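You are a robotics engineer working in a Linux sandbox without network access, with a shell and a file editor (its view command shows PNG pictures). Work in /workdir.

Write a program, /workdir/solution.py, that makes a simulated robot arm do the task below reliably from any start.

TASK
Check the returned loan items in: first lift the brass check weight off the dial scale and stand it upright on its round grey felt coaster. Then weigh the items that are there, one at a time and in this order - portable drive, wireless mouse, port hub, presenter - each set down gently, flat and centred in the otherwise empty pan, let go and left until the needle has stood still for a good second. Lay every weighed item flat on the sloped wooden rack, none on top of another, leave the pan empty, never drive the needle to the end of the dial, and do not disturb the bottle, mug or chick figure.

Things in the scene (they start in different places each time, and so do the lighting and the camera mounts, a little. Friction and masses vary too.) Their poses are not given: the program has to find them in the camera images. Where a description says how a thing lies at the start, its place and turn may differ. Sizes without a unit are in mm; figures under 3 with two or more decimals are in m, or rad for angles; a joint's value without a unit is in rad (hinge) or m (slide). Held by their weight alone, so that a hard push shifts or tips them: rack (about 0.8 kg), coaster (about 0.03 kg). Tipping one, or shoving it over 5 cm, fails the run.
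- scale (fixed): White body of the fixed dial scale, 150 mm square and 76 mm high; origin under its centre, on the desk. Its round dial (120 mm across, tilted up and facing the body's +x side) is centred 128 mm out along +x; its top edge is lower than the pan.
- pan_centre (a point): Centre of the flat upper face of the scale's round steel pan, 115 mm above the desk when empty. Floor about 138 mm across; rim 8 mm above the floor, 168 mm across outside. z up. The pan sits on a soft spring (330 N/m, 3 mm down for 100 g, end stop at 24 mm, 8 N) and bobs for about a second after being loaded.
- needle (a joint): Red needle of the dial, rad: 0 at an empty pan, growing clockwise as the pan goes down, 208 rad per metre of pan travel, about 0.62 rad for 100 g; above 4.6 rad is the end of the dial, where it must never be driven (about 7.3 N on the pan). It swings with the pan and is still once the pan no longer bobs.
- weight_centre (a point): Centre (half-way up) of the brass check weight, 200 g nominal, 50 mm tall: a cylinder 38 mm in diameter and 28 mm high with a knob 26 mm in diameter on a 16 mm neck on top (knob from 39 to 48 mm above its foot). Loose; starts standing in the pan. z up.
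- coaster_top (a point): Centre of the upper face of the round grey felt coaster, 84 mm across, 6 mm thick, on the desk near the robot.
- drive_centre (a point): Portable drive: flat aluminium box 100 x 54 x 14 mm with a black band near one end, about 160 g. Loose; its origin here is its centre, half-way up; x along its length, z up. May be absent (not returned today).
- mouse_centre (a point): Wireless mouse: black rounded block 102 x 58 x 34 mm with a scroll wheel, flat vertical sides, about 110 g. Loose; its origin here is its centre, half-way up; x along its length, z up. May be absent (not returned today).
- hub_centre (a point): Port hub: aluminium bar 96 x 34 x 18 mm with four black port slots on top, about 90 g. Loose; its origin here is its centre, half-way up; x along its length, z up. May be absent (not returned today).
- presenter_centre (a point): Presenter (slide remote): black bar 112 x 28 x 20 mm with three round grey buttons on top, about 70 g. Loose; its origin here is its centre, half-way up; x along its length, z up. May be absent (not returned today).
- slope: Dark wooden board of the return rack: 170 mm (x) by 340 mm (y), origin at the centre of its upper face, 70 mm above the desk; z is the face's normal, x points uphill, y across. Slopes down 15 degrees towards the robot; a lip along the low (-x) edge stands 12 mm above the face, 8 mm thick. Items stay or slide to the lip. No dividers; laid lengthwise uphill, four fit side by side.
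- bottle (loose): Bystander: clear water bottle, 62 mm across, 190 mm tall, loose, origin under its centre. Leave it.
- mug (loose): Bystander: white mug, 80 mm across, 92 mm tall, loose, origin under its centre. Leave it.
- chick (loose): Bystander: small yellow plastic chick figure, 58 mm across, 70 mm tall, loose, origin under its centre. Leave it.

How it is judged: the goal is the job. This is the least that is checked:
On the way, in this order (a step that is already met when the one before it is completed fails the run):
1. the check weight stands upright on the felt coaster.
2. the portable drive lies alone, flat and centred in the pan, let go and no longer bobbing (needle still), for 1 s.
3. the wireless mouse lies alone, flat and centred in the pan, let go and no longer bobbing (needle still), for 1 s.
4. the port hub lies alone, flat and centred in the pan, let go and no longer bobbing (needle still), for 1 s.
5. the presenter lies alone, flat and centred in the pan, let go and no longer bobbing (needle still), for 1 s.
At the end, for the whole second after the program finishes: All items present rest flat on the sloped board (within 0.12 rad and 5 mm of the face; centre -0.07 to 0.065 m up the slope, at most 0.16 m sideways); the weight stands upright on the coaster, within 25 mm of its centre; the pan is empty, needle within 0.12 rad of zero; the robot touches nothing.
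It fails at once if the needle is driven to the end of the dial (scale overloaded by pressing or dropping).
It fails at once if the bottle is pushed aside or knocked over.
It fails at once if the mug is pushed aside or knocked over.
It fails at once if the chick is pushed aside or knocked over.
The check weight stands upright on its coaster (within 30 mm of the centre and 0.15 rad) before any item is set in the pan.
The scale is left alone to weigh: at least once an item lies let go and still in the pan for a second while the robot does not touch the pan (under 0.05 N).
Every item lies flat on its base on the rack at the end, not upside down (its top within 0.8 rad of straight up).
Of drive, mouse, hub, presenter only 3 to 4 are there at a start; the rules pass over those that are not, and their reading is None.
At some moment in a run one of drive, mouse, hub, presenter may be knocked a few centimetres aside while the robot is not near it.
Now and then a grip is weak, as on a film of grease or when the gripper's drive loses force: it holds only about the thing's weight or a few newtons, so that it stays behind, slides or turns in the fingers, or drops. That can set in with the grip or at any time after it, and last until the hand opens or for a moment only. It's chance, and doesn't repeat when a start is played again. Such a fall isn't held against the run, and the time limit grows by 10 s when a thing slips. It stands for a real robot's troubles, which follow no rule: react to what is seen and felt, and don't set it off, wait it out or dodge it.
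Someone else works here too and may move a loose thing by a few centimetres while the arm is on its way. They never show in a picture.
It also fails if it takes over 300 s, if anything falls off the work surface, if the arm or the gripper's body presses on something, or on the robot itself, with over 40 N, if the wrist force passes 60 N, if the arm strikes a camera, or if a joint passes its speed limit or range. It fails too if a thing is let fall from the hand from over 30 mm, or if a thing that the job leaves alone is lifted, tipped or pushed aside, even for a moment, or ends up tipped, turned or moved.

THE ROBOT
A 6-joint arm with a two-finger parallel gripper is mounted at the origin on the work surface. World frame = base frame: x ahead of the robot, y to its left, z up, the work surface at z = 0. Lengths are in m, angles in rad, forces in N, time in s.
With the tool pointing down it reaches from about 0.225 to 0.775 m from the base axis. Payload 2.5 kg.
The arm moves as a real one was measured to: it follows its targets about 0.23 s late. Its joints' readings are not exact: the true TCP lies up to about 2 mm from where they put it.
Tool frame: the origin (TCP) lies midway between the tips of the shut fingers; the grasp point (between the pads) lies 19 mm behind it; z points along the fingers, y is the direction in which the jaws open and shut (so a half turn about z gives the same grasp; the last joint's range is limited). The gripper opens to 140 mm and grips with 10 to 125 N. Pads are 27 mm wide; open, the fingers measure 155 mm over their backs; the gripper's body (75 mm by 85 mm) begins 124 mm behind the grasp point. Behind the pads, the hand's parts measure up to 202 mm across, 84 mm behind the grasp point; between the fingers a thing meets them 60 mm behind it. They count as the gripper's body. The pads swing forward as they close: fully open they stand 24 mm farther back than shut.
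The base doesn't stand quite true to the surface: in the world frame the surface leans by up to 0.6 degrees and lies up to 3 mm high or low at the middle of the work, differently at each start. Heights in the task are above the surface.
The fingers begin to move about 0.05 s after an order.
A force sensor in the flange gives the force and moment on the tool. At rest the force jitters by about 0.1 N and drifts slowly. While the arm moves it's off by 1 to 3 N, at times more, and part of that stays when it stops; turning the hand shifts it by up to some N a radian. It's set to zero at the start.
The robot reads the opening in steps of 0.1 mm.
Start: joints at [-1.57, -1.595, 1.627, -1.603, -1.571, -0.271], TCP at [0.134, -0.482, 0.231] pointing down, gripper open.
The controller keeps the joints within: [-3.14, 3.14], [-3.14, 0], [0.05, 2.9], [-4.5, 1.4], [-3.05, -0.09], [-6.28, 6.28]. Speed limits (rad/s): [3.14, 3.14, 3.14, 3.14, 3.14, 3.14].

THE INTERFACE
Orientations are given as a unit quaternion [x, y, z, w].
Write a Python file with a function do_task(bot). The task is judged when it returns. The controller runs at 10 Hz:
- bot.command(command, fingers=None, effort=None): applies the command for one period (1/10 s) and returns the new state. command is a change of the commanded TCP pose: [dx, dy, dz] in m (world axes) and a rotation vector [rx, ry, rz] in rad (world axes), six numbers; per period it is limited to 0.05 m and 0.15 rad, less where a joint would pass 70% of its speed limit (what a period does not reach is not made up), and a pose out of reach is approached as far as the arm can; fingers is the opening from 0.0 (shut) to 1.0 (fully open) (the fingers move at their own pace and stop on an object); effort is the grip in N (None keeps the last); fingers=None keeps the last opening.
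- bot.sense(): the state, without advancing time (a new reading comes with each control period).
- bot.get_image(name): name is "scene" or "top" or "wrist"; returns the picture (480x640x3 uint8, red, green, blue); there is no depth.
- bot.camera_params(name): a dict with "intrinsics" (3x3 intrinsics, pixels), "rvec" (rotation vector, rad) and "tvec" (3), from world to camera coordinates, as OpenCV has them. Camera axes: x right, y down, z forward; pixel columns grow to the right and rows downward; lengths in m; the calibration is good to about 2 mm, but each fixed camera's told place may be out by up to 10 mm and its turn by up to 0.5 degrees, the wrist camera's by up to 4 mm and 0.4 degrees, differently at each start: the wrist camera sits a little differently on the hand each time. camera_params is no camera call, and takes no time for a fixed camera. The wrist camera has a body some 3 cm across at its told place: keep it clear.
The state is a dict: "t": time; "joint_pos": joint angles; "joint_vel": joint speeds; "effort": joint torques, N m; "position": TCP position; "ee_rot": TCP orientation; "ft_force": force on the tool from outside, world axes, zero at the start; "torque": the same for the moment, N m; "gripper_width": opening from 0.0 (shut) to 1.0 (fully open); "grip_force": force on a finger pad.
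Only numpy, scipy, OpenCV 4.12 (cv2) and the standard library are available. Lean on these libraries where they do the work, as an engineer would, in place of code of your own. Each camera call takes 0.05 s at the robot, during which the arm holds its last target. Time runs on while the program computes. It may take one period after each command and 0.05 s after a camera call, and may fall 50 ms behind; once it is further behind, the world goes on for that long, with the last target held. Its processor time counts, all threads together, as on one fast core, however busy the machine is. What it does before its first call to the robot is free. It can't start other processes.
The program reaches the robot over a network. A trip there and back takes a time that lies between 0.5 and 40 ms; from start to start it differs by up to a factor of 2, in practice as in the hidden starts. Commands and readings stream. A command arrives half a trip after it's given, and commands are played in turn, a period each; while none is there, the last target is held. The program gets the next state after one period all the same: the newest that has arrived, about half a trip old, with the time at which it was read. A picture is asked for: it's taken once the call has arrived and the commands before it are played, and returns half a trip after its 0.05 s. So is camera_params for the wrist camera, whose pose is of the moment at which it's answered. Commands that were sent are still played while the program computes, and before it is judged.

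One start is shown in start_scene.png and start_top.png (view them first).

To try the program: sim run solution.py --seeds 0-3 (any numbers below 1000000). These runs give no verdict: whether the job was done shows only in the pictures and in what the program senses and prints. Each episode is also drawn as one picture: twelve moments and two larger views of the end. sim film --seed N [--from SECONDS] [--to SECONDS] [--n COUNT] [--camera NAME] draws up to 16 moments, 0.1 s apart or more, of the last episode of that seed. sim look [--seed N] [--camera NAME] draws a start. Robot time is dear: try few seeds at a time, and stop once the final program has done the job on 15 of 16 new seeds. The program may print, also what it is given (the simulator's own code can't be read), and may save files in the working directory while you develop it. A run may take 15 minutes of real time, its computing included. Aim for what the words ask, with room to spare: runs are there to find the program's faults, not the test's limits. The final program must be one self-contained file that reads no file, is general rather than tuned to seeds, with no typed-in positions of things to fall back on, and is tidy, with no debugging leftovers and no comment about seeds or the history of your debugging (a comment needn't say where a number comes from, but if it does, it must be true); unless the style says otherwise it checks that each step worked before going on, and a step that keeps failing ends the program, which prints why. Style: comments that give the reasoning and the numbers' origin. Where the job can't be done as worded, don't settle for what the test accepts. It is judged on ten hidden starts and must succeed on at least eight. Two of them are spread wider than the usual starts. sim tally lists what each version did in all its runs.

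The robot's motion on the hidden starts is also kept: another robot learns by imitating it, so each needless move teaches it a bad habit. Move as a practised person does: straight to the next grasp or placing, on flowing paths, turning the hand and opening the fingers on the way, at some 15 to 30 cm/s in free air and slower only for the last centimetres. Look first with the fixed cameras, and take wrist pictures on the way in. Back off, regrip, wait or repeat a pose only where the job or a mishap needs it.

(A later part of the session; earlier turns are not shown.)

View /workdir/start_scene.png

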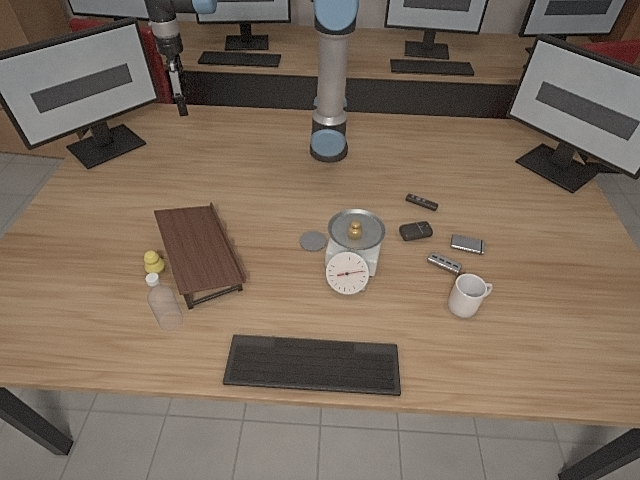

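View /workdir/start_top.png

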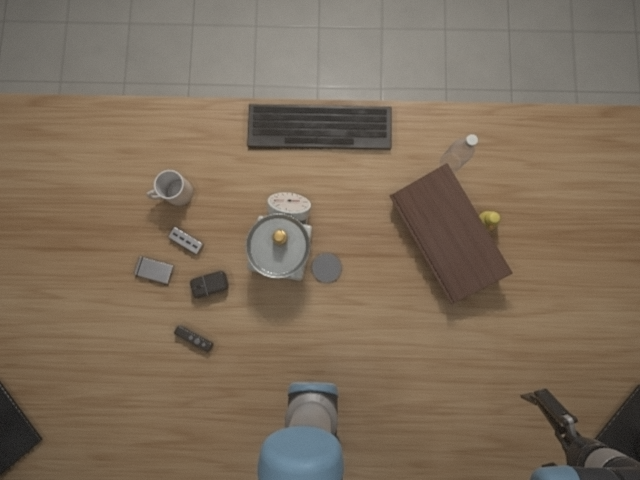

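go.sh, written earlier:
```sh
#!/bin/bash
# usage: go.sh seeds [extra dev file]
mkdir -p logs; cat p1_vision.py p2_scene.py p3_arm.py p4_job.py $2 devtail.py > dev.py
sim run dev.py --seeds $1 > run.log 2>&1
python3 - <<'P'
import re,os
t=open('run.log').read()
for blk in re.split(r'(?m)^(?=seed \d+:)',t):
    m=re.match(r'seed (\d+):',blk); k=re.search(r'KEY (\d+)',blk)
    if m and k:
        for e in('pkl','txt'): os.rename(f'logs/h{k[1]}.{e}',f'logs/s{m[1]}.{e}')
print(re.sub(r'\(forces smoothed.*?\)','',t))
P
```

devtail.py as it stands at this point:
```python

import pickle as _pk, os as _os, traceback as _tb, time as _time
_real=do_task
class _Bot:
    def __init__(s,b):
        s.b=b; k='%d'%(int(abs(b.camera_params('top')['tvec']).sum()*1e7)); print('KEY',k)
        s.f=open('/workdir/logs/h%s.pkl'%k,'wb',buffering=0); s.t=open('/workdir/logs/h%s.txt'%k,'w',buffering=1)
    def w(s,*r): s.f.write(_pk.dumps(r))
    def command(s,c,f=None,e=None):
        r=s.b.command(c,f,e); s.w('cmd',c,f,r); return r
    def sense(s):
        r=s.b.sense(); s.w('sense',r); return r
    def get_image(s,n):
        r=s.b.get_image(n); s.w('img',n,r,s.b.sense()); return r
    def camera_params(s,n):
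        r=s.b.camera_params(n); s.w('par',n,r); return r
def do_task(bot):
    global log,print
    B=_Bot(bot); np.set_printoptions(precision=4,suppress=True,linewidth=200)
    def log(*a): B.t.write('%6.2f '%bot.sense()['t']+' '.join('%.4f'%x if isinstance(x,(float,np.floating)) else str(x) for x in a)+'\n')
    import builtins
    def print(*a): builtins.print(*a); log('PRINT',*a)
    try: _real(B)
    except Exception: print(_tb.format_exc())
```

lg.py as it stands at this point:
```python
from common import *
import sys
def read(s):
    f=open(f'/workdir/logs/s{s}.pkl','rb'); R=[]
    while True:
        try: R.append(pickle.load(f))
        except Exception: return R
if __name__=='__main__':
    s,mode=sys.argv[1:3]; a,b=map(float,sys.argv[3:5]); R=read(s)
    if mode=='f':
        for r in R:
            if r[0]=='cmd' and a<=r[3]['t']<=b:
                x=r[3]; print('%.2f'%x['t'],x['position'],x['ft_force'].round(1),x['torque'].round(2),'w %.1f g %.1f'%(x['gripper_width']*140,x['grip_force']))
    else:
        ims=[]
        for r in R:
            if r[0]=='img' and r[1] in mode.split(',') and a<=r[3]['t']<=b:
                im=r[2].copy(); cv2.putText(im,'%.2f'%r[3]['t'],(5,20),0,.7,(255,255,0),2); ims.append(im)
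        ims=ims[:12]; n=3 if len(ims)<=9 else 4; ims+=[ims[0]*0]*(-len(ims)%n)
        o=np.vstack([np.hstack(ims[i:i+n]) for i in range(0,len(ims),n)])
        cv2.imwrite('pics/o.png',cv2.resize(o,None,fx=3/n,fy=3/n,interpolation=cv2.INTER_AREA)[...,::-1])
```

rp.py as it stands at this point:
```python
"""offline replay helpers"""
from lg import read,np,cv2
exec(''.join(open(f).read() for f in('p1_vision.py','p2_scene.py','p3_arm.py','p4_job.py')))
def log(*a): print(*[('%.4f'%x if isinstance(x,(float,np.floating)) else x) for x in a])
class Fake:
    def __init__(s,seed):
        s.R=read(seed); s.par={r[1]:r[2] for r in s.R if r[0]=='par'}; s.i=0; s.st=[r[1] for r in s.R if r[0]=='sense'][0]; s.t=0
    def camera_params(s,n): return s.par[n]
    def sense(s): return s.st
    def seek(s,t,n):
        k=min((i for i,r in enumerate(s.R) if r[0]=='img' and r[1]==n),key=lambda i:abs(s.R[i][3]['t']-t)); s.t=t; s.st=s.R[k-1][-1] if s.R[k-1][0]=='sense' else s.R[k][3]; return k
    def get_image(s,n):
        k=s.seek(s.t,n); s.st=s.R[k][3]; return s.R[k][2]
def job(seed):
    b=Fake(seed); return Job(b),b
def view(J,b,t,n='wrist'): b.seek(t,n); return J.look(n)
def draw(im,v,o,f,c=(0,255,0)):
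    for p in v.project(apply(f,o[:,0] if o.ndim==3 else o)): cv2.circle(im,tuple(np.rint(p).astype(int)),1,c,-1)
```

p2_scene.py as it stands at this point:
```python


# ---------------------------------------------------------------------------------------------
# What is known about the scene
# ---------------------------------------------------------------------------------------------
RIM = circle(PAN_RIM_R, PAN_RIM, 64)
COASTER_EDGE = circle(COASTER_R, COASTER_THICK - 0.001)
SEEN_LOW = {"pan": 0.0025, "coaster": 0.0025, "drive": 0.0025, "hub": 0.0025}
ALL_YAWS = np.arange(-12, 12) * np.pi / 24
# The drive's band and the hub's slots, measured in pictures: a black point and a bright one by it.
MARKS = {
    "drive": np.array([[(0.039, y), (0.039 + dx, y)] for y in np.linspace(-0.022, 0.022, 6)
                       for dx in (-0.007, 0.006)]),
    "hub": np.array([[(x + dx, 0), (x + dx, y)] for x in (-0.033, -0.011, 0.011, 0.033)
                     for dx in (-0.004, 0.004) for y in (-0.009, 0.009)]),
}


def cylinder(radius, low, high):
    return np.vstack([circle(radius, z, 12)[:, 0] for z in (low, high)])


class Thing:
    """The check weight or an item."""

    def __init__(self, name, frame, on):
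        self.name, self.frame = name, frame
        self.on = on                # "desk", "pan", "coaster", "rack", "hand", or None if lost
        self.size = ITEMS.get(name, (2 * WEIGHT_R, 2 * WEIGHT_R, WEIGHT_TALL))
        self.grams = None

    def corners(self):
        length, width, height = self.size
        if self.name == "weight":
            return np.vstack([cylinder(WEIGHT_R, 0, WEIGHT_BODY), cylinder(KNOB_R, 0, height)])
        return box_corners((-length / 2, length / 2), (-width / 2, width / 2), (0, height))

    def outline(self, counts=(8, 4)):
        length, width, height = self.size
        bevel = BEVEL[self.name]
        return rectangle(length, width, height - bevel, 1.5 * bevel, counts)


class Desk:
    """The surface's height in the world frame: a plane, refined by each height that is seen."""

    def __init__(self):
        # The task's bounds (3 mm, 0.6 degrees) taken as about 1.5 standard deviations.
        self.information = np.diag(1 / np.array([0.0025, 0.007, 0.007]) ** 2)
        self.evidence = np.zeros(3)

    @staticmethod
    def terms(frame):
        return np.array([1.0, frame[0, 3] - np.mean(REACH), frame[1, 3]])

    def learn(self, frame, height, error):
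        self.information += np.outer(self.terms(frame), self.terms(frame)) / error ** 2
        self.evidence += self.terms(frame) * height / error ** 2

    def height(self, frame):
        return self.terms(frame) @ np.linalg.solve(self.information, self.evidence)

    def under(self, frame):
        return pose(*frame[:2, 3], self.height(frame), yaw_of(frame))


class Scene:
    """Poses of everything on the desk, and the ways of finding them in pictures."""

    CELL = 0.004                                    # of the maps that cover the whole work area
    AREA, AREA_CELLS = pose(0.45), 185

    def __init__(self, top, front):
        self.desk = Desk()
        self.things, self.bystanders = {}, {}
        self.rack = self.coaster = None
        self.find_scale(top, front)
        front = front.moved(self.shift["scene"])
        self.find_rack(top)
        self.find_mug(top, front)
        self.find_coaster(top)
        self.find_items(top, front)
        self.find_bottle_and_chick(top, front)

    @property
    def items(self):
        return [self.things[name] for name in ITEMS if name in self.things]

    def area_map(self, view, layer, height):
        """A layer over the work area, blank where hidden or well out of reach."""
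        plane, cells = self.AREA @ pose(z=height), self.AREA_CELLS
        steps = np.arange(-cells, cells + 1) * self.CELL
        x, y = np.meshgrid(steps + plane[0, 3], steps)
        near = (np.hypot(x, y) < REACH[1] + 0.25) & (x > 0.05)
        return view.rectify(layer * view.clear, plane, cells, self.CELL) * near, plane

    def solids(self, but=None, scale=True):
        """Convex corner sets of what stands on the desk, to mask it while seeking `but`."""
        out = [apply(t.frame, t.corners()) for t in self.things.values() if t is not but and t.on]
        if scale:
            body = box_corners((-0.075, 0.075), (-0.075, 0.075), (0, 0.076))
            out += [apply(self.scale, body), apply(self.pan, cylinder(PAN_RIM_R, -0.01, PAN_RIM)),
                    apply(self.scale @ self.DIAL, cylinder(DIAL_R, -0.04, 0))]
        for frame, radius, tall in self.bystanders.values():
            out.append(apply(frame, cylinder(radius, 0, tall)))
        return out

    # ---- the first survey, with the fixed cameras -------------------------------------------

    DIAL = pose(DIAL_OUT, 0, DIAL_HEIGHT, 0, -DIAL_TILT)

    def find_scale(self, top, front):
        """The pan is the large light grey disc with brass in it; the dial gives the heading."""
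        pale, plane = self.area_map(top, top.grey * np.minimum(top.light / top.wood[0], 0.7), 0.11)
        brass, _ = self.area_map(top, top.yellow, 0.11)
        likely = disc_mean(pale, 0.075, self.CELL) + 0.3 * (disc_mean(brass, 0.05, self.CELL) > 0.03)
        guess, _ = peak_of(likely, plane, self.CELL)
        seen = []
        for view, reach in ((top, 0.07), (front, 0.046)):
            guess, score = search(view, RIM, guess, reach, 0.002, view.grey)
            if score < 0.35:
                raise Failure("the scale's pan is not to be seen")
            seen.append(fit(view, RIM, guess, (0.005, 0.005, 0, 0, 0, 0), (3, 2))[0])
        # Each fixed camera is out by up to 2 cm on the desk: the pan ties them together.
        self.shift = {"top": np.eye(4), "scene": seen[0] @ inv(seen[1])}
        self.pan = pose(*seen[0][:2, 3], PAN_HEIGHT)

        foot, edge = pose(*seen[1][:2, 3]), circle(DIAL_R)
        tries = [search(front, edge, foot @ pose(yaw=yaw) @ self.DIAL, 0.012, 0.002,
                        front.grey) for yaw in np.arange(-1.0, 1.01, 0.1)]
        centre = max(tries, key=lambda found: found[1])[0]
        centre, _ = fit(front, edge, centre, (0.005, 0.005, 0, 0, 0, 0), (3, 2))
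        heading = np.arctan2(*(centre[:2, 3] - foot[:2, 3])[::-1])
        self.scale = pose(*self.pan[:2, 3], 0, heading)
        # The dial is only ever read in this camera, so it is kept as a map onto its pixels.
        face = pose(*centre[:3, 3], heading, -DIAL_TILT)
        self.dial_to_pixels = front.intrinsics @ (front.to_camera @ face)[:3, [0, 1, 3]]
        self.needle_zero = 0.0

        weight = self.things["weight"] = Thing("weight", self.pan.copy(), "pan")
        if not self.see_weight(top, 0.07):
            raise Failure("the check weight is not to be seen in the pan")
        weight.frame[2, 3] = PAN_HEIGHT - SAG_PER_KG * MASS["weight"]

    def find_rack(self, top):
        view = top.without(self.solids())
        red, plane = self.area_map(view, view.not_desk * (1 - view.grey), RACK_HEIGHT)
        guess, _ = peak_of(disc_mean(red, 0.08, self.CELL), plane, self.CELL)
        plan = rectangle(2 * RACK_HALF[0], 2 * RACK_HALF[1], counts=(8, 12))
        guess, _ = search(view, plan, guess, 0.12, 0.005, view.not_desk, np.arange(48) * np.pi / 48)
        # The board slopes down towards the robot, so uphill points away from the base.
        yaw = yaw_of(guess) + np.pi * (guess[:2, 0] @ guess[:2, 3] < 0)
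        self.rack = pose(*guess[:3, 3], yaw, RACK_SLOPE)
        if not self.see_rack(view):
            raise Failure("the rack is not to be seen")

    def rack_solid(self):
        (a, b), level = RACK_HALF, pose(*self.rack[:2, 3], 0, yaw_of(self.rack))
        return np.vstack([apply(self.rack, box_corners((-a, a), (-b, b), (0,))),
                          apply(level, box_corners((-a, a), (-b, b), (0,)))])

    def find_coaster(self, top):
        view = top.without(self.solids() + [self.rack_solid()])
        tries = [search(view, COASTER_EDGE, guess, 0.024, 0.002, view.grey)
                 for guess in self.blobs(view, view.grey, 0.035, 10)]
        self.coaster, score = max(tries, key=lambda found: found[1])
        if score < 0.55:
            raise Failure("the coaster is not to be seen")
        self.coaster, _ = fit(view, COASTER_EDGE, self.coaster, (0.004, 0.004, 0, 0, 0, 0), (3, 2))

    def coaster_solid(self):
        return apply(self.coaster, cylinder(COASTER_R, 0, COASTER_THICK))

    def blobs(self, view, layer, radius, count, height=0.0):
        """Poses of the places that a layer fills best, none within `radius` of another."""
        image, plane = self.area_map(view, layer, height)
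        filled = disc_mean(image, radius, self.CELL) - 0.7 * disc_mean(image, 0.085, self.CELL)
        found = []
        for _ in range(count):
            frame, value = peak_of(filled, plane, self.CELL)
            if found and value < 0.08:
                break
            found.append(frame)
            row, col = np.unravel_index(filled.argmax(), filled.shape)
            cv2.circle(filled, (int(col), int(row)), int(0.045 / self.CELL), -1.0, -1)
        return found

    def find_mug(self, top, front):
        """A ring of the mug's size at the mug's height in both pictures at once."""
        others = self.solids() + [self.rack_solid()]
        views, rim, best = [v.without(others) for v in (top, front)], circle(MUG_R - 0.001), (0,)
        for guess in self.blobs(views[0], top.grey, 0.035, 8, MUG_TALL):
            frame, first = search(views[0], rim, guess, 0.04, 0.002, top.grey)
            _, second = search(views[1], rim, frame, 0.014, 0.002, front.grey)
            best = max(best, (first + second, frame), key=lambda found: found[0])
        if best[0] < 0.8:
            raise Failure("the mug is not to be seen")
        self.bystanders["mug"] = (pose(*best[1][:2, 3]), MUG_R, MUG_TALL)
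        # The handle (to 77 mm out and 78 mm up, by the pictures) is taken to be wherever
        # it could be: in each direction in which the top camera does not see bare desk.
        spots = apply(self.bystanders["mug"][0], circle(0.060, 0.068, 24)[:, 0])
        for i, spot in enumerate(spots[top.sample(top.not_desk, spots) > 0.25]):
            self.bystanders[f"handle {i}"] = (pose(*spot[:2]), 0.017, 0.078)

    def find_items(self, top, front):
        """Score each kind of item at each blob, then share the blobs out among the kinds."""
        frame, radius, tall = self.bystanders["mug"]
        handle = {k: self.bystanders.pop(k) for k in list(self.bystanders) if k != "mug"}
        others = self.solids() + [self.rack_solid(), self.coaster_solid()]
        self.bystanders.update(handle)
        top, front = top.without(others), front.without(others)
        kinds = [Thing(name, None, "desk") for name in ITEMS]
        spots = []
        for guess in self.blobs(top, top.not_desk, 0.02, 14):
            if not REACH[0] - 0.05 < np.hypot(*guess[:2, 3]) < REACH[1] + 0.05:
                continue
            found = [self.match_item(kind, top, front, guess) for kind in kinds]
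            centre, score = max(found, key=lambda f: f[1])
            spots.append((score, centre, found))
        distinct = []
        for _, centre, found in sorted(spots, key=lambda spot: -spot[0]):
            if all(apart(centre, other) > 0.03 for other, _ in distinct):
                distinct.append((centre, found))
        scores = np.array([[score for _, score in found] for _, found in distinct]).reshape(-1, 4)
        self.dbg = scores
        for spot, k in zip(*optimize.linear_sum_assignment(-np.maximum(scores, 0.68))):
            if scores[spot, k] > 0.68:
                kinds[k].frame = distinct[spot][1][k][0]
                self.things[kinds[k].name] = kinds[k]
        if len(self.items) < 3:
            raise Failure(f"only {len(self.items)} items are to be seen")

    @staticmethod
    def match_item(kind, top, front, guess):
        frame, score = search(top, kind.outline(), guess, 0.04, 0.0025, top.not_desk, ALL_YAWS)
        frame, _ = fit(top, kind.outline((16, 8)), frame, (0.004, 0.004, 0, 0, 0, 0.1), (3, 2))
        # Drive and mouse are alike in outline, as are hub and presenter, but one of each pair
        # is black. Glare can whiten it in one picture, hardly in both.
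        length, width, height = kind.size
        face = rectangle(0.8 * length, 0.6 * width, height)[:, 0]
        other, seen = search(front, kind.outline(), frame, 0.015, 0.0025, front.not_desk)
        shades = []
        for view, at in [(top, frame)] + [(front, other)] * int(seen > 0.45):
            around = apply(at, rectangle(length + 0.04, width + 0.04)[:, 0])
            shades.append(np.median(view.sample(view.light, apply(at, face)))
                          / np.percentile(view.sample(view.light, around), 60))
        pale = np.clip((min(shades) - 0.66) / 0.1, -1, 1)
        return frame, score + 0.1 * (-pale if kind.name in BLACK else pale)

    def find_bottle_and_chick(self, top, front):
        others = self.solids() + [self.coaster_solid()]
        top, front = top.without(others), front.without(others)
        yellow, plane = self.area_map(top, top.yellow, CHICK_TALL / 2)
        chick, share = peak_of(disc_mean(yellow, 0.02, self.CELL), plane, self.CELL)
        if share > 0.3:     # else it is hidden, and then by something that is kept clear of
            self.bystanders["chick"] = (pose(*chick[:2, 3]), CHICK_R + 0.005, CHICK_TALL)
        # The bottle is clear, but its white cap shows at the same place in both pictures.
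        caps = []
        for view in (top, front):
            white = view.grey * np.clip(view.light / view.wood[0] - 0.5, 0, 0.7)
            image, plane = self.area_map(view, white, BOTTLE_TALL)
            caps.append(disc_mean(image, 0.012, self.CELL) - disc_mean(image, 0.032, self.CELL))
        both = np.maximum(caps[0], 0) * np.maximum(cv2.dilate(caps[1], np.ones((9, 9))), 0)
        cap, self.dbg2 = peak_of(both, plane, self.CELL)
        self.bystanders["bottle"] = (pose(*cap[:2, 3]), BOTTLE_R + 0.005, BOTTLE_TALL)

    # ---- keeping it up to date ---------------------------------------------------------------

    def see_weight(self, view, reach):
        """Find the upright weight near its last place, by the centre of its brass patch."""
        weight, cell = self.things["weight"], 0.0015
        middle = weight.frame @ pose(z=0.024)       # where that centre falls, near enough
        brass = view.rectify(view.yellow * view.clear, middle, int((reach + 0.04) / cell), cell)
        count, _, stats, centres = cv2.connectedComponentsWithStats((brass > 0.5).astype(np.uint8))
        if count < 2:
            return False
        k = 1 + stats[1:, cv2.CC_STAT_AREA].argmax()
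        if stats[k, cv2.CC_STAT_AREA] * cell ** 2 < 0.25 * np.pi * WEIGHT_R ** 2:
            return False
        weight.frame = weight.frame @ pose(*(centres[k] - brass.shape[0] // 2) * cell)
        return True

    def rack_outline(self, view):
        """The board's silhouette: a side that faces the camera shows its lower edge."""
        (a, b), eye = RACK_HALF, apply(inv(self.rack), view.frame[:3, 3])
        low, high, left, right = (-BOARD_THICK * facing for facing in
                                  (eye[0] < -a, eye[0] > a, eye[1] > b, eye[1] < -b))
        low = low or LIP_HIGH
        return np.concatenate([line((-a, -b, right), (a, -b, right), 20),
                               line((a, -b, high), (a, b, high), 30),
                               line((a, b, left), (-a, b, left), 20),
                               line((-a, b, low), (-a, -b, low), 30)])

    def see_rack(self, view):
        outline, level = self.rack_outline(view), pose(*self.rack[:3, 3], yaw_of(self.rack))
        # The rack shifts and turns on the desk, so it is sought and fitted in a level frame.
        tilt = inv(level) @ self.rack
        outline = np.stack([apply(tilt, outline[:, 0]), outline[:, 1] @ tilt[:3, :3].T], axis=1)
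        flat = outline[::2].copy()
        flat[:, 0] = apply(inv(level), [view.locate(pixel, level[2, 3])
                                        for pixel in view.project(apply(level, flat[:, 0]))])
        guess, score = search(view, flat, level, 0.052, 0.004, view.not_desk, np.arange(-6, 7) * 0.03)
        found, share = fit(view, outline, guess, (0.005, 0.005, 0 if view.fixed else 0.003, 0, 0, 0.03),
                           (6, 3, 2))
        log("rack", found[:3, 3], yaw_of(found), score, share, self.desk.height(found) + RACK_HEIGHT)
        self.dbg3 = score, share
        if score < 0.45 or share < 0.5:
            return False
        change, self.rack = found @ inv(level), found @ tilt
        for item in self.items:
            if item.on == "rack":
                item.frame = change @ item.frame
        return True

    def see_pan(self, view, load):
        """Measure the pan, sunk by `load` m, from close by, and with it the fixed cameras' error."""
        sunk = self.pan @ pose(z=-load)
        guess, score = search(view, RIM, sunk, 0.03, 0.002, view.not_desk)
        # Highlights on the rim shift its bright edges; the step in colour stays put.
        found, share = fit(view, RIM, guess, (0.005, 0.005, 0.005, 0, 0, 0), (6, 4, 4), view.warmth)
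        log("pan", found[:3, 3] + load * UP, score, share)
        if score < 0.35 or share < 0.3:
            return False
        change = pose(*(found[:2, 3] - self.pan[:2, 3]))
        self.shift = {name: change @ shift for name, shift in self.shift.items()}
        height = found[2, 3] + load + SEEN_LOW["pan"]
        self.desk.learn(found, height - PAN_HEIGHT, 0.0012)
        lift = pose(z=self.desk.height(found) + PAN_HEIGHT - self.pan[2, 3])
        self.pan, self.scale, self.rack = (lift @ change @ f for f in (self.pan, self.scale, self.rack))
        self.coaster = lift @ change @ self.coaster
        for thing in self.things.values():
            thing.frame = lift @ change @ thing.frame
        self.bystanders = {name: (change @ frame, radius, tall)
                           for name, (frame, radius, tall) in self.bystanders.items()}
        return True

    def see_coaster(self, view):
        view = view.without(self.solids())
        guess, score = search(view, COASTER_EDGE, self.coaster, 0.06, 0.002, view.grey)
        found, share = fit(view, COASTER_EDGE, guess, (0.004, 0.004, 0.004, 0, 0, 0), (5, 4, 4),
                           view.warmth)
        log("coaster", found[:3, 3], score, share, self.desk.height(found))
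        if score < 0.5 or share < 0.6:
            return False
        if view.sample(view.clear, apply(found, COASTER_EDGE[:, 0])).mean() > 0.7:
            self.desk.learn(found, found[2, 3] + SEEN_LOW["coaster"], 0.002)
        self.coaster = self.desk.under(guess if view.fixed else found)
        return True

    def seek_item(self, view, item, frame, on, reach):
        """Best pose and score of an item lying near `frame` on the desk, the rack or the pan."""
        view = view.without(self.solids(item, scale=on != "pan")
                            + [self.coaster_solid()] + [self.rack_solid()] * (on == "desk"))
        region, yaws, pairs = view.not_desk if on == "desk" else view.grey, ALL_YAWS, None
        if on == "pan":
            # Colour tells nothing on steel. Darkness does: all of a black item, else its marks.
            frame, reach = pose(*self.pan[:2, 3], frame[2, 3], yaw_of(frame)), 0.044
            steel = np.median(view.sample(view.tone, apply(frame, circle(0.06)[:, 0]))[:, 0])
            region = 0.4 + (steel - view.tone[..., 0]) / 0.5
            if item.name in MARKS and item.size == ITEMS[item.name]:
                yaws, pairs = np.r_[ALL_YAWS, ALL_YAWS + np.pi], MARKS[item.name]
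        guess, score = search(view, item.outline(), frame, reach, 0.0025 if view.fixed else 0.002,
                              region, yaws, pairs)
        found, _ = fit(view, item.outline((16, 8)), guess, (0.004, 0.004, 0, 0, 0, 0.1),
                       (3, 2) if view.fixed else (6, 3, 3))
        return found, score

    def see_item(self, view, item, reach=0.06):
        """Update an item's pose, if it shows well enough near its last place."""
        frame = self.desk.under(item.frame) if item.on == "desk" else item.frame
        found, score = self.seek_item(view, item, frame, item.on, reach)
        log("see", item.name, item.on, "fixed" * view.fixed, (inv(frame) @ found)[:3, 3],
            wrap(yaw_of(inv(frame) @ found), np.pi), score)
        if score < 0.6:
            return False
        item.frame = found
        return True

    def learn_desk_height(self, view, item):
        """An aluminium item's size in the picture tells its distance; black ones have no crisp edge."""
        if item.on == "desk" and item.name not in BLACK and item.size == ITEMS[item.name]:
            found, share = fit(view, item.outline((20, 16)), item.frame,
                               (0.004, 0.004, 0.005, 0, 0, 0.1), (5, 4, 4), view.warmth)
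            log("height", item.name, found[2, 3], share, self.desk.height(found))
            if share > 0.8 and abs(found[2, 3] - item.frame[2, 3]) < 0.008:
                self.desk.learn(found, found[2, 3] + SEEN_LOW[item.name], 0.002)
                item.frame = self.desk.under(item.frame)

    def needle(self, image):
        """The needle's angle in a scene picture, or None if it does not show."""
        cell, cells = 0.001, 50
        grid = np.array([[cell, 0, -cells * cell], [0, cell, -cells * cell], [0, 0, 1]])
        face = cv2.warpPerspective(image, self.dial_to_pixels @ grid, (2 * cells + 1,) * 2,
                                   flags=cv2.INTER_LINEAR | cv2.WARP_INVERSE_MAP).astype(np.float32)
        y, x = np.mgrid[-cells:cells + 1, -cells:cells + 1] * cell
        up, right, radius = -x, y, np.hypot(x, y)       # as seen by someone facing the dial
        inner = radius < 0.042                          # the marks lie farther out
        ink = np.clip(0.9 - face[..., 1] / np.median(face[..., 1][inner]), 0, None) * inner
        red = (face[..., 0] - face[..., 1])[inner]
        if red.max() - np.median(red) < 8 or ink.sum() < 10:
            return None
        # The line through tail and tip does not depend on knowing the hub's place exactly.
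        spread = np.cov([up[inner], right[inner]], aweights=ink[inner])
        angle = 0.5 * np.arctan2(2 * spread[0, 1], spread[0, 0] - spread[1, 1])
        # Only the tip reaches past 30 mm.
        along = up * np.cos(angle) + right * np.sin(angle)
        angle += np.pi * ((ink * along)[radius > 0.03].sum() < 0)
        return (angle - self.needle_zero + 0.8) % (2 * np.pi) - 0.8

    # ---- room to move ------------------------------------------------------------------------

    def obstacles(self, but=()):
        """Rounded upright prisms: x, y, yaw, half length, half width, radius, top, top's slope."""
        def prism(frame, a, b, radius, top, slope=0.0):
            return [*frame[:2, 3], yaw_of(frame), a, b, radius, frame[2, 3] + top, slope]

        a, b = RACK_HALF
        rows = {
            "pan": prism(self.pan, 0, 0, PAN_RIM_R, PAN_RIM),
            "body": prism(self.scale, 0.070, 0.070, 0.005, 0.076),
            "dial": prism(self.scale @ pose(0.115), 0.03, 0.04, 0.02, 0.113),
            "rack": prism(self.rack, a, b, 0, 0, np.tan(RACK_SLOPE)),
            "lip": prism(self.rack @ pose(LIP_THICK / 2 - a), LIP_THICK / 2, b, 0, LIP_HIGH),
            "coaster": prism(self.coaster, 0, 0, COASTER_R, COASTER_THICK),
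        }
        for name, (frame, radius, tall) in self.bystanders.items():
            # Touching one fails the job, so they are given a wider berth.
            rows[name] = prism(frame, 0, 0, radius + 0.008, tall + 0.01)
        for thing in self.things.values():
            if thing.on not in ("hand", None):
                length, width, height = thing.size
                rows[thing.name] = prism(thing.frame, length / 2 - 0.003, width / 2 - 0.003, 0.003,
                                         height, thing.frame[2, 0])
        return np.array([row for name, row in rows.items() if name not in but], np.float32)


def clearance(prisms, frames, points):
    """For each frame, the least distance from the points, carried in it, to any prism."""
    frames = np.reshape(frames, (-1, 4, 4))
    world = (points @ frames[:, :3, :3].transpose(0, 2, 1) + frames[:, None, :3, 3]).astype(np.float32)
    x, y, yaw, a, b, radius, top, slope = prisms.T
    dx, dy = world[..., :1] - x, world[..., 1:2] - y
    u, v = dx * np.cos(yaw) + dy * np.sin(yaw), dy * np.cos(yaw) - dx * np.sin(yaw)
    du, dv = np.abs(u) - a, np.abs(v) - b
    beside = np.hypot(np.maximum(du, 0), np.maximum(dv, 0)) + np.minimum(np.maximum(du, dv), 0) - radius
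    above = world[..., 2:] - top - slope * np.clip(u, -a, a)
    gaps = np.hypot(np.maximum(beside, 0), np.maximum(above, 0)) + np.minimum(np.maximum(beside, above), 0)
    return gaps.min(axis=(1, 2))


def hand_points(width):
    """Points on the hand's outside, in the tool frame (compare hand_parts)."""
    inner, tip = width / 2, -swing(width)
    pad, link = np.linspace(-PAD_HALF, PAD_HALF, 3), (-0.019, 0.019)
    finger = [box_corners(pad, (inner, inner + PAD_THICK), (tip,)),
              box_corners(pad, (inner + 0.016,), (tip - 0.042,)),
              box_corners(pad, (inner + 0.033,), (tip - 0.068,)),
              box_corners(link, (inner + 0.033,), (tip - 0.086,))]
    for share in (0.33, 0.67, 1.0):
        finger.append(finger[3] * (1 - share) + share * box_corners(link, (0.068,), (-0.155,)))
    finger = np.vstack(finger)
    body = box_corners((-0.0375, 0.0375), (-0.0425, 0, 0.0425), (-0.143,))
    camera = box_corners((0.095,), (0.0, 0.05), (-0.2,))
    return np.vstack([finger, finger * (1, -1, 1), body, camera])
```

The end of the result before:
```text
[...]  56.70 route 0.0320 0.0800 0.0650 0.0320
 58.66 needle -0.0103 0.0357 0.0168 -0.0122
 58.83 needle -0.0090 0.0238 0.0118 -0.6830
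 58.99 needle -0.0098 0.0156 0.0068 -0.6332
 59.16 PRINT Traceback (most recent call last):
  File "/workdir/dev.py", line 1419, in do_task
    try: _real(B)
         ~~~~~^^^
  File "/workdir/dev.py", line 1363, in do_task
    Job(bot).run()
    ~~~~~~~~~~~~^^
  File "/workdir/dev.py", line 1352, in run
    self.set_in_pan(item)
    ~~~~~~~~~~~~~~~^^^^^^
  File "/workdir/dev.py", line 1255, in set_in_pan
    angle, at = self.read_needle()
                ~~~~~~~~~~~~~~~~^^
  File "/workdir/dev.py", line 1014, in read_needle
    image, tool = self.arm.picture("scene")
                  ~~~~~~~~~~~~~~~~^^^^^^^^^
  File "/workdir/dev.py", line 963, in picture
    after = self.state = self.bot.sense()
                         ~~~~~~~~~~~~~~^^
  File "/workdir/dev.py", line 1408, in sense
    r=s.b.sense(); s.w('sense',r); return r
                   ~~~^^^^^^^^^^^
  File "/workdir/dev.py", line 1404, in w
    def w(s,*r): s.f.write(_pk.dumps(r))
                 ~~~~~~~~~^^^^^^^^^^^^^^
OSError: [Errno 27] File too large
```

```bash
cd /workdir; python3 - <<'E'
t=open('devtail.py').read()
t=t.replace("r=s.b.get_image(n); s.w('img',n,r,s.b.sense()); return r","""r=s.b.get_image(n); s.n=getattr(s,'n',0)+1
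        s.w('img',n,r if s.n<=3 else cv2.imencode('.jpg',r,[1,90 if n=='scene' else 99,cv2.IMWRITE_JPEG_SAMPLING_FACTOR,cv2.IMWRITE_JPEG_SAMPLING_FACTOR_444])[1],s.b.sense()); return r""")
open('devtail.py','w').write(t)
t=open('lg.py').read()
t=t.replace("try: R.append(pickle.load(f))\n        except Exception: return R","try: r=pickle.load(f)\n        except Exception: return R\n        if r[0]=='img' and r[2].ndim<3: r=(r[0],r[1],cv2.imdecode(r[2],1),r[3])\n        R.append(r)")
open('lg.py','w').write(t)
t=open('p2_scene.py').read()
t=t.replace('{"pan": 0.0025, "coaster": 0.0025, "drive": 0.0025, "hub": 0.0025}','{"pan": 0.003, "coaster": 0.003, "drive": 0.008, "hub": 0.004, "rack": 0.004}')
t=t.replace("        change, self.rack = found @ inv(level), found @ tilt","        if not view.fixed:\n            found[2, 3] += SEEN_LOW[\"rack\"]\n        change, self.rack = found @ inv(level), found @ tilt")
open('p2_scene.py','w').write(t)
E
./go.sh 3-7 truth.py; for s in 3 4 5 6 7; do echo == $s; grep -E "TRUTH|height|pan \[|coaster \[|CONTACT|touch|mount" logs/s$s.txt; done
```

```text
seed 3: ran (93.5 s, 1.76 s of it while the program computed)
  peaks : {'wrist_N': 24.14, 'joint_speed': 0.51}; upsets: ['coaster was moved 25 mm at 2.9 s', 'presenter knocked at 36.8 s']
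  printed:
    KEY 17724876
    drive: 144 g
    mouse: 102 g
    hub: 73 g
    presenter: 73 g
seed 4: ran (16.99 s, 0.88 s of it while the program computed)
  peaks : {'wrist_N': 10.05, 'joint_speed': 0.3}
  printed:
    KEY 17751156
    Traceback (most recent call last):
      File "/workdir/dev.py", line 1422, in do_task
        try: _real(B)
             ~~~~~^^^
      File "/workdir/dev.py", line 1365, in do_task
        Job(bot).run()
        ~~~~~~~~~~~~^^
      File "/workdir/dev.py", line 1354, in run
        self.set_in_pan(item)
        ~~~~~~~~~~~~~~~^^^^^^
      File "/workdir/dev.py", line 1254, in set_in_pan
        self.travel(lambda _: Goal(tool, 0.0, 0.02, 0.045), stop_short=0.012)
        ~~~~~~~~~~~^^^^^^^^^^^^^^^^^^^^^^^^^^^^^^^^^^^^^^^^^^^^^^^^^^^^^^^^^^
      File "/workdir/dev.py", line 1385, in _travel
        g=_tr(s,plan,*a,**k)
      File "/workdir/dev.py", line 1076, in travel
        self.step(frame, None if self.lift or self.held else goal.opening)
        ~~~~~~~~~^^^^^^^^^^^^^^^^^^^^^^^^^^^^^^^^^^^^^^^^^^^^^^^^^^^^^^^^^
      File "/workdir/dev.py", line 1060, in step
        raise Mishap(f"the {self.held.name} slipped out of the fingers")
    program.Mishap: the drive slipped out of the fingers
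seed 5: ran (89.13 s, 0.52 s of it while the program computed)
  peaks : {'wrist_N': 7.22, 'joint_speed': 0.41}; upsets: ['presenter knocked at 61.9 s']
  printed:
    KEY 17582203
    drive: 188 g
    mouse: 93 g
    hub: 106 g
    Traceback (most recent call last):
      File "/workdir/dev.py", line 1422, in do_task
        try: _real(B)
             ~~~~~^^^
      File "/workdir/dev.py", line 1365, in do_task
        Job(bot).run()
        ~~~~~~~~~~~~^^
      File "/workdir/dev.py", line 1355, in run
        self.weigh(item)
        ~~~~~~~~~~^^^^^^
      File "/workdir/dev.py", line 1396, in _weigh
        _w(s,item)
        ~~^^^^^^^^
      File "/workdir/dev.py", line 1299, in weigh
        raise Mishap(f"the {item.name} lies off the pan's centre")
    program.Mishap: the presenter lies off the pan's centre
seed 6: ran (92.31 s, 0.6 s of it while the program computed)
  peaks : {'wrist_N': 9.91, 'joint_speed': 0.36}; upsets: ['drive knocked at 32.8 s']
  printed:
    KEY 18101866
    drive: 146 g
    mouse: 84 g
    hub: 91 g
    presenter: 77 g
seed 7: ran (67.14 s, 0.72 s of it while the program computed)
  peaks : {'wrist_N': 14.38, 'joint_speed': 0.26}; upsets: ['mouse knocked at 33.3 s']
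  printed:
    KEY 17547665
    drive: 199 g
    mouse: 110 g
    hub: 100 g
    Traceback (most recent call last):
      File "/workdir/dev.py", line 1422, in do_task
        try: _real(B)
             ~~~~~^^^
      File "/workdir/dev.py", line 1365, in do_task
        Job(bot).run()
        ~~~~~~~~~~~~^^
      File "/workdir/dev.py", line 1357, in run
        self.lay_on_rack(item)
        ~~~~~~~~~~~~~~~~^^^^^^
      File "/workdir/dev.py", line 1331, in lay_on_rack
        goal = self.travel(lambda before: self.plan_slot(item, before), look, (0.1,))
      File "/workdir/dev.py", line 1385, in _travel
        g=_tr(s,plan,*a,**k)
      File "/workdir/dev.py", line 1076, in travel
        self.step(frame, None if self.lift or self.held else goal.opening)
        ~~~~~~~~~^^^^^^^^^^^^^^^^^^^^^^^^^^^^^^^^^^^^^^^^^^^^^^^^^^^^^^^^^
      File "/workdir/dev.py", line 1060, in step
        raise Mishap(f"the {self.held.name} slipped out of the fingers")
    program.Mishap: the hub slipped out of the fingers
seed 3 drawn, picture: /workdir/pics/film_31_3.png
seed 4 drawn, picture: /workdir/pics/film_31_4.png
seed 5 drawn, picture: /workdir/pics/film_31_5.png
seed 6 drawn, picture: /workdir/pics/film_31_6.png
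seed 7 drawn, picture: /workdir/pics/film_31_7.png
5 run

== 3
  0.07 mount [ 0.0008  0.0013 -0.0035] 1.0000
  3.38 pan [0.4996 0.0334 0.1091] 0.6114 0.5452
  3.84 pan [0.4981 0.0323 0.1082] 0.5381 0.5453
  6.31 coaster [ 0.536  -0.0977 -0.0063] 0.8074 1.0000 -0.0029
  6.97 coaster [ 0.5349 -0.0965 -0.0071] 0.6412 1.0000 -0.0030
 10.66 height drive -0.0104 0.9547 -0.0031
 10.93 height drive -0.0114 0.9572 -0.0027
 15.32 TRUTH desk -0.0035 est -0.0027 [0.2918 0.3171]
 19.19 touch drive 0.0014
 24.97 TRUTH pan 0.1134 est 0.1120 0.8910
 28.93 CONTACT 0.0050 [-5.0253  3.3415 18.6106]
 33.33 TRUTH rack 0.0687 est 0.0653 [ 0.5198 -0.4345]
 42.02 TRUTH desk 0.0007 est -0.0030 [0.6464 0.2419]
 46.04 touch mouse -0.0026
 55.42 height hub -0.0056 0.9625 -0.0029
 55.67 height hub -0.0052 0.9457 -0.0026
 59.38 TRUTH desk -0.0018 est -0.0024 [0.4768 0.1931]
 62.78 touch hub 0.0001
 71.67 TRUTH rack 0.0671 est 0.0667 [ 0.5208 -0.4352]
 80.38 TRUTH desk -0.0018 est -0.0017 [0.3839 0.4851]
 84.65 touch presenter 0.0007
== 4
  0.07 mount [ 0.0006 -0.0003  0.0011] 1.0000
  4.04 pan [0.5848 0.0915 0.1139] 0.5303 0.5492
  4.51 pan [0.5835 0.0903 0.1126] 0.6279 0.6559
  6.97 coaster [0.4159 0.0835 0.0013] 0.7949 1.0000 0.0010
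  7.33 coaster [ 0.4152  0.0834 -0.0006] 0.6708 1.0000 0.0020
  9.92 height drive -0.0006 0.9727 0.0025
 10.28 height drive -0.0039 0.9375 0.0049
 14.58 TRUTH desk 0.0044 est 0.0049 [0.3406 0.2633]
== 5
  0.07 mount [ 0.0016 -0.0019 -0.0005] 1.0000
  3.29 pan [ 0.5197 -0.0012  0.1113] 0.6075 0.5761
  3.75 pan [ 0.5184 -0.0023  0.1119] 0.6285 0.6409
  6.22 coaster [ 0.444   0.1536 -0.0032] 0.5482 1.0000 -0.0004
  6.58 coaster [ 0.4438  0.1534 -0.0036] 0.6375 1.0000 -0.0004
  9.00 height drive -0.0045 0.9539 -0.0004
  9.47 height drive -0.0055 0.9859 0.0017
 13.37 TRUTH desk 0.0026 est 0.0020 [0.4736 0.2746]
 17.12 touch drive 0.0001
 22.89 TRUTH pan 0.1158 est 0.1146 1.1574
 32.96 TRUTH rack 0.0689 est 0.0782 [ 0.5727 -0.3451]
 42.48 TRUTH desk 0.0040 est 0.0030 [0.4157 0.4106]
 46.63 touch mouse -0.0005
 55.77 height hub 0.0038 0.9462 0.0026
 56.03 height hub -0.0005 0.9599 0.0048
 60.23 TRUTH desk 0.0034 est 0.0044 [0.553  0.3821]
 64.01 touch hub 0.0012
 73.58 TRUTH rack 0.0677 est 0.0689 [ 0.5781 -0.3483]
 81.41 TRUTH desk 0.0025 est 0.0030 [0.3108 0.2865]
 85.26 touch presenter 0.0008
== 6
  0.07 mount [ 0.0017  0.002  -0.0042] 1.0000
  3.40 pan [ 0.5561 -0.0046  0.1143] 0.5543 0.6778
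  3.76 pan [ 0.5558 -0.0047  0.1145] 0.6423 0.7380
  6.32 coaster [ 0.4288 -0.0831  0.0001] 0.8506 1.0000 0.0021
  6.68 coaster [ 0.4282 -0.0833 -0.0004] 0.6599 1.0000 0.0024
 10.42 height drive -0.0007 0.9638 0.0022
 10.78 height drive -0.0022 0.9875 0.0043
 15.08 TRUTH desk 0.0042 est 0.0047 [0.4759 0.1975]
 18.73 touch drive 0.0012
 24.64 TRUTH pan 0.1187 est 0.1172 0.9074
 31.10 TRUTH rack 0.0727 est 0.0717 [ 0.5234 -0.3314]
 40.92 TRUTH desk 0.0057 est 0.0063 [0.2831 0.3195]
 44.91 touch mouse 0.0012
 53.39 height hub 0.0006 1.0000 0.0051
 53.71 height hub 0.0003 1.0000 0.0049
 57.61 TRUTH desk 0.0033 est 0.0047 [0.6375 0.2989]
 61.17 touch hub 0.0022
 70.08 TRUTH rack 0.0734 est 0.0735 [ 0.5233 -0.3319]
 79.00 TRUTH desk 0.0048 est 0.0068 [0.4895 0.51  ]
 83.53 touch presenter 0.0025
== 7
  0.07 mount [-0.0001  0.0017 -0.0026] 1.0000
  3.59 pan [ 0.5981 -0.0284  0.1137] 0.7095 0.6341
  3.91 pan [ 0.5981 -0.0282  0.1133] 0.6953 0.6554
  6.47 coaster [ 0.4213 -0.0463 -0.0016] 0.8021 1.0000 0.0012
  6.84 coaster [ 0.4211 -0.0463 -0.0023] 0.6666 1.0000 0.0013
  9.87 height drive -0.0006 1.0000 0.0012
 10.43 height drive 0.0001 1.0000 0.0035
 15.12 TRUTH desk 0.0029 est 0.0047 [0.4577 0.1317]
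 18.51 touch drive 0.0031
 24.30 TRUTH pan 0.1180 est 0.1164 1.2492
 30.77 TRUTH rack 0.0708 est 0.0696 [ 0.5112 -0.3482]
 40.75 TRUTH desk 0.0049 est 0.0057 [0.5612 0.2657]
 44.23 touch mouse 0.0023
 52.58 height hub 0.0028 1.0000 0.0061
 52.94 height hub 0.0024 1.0000 0.0063
 57.84 TRUTH desk 0.0031 est 0.0064 [0.3795 0.2153]
 62.14 touch hub 0.0042
```

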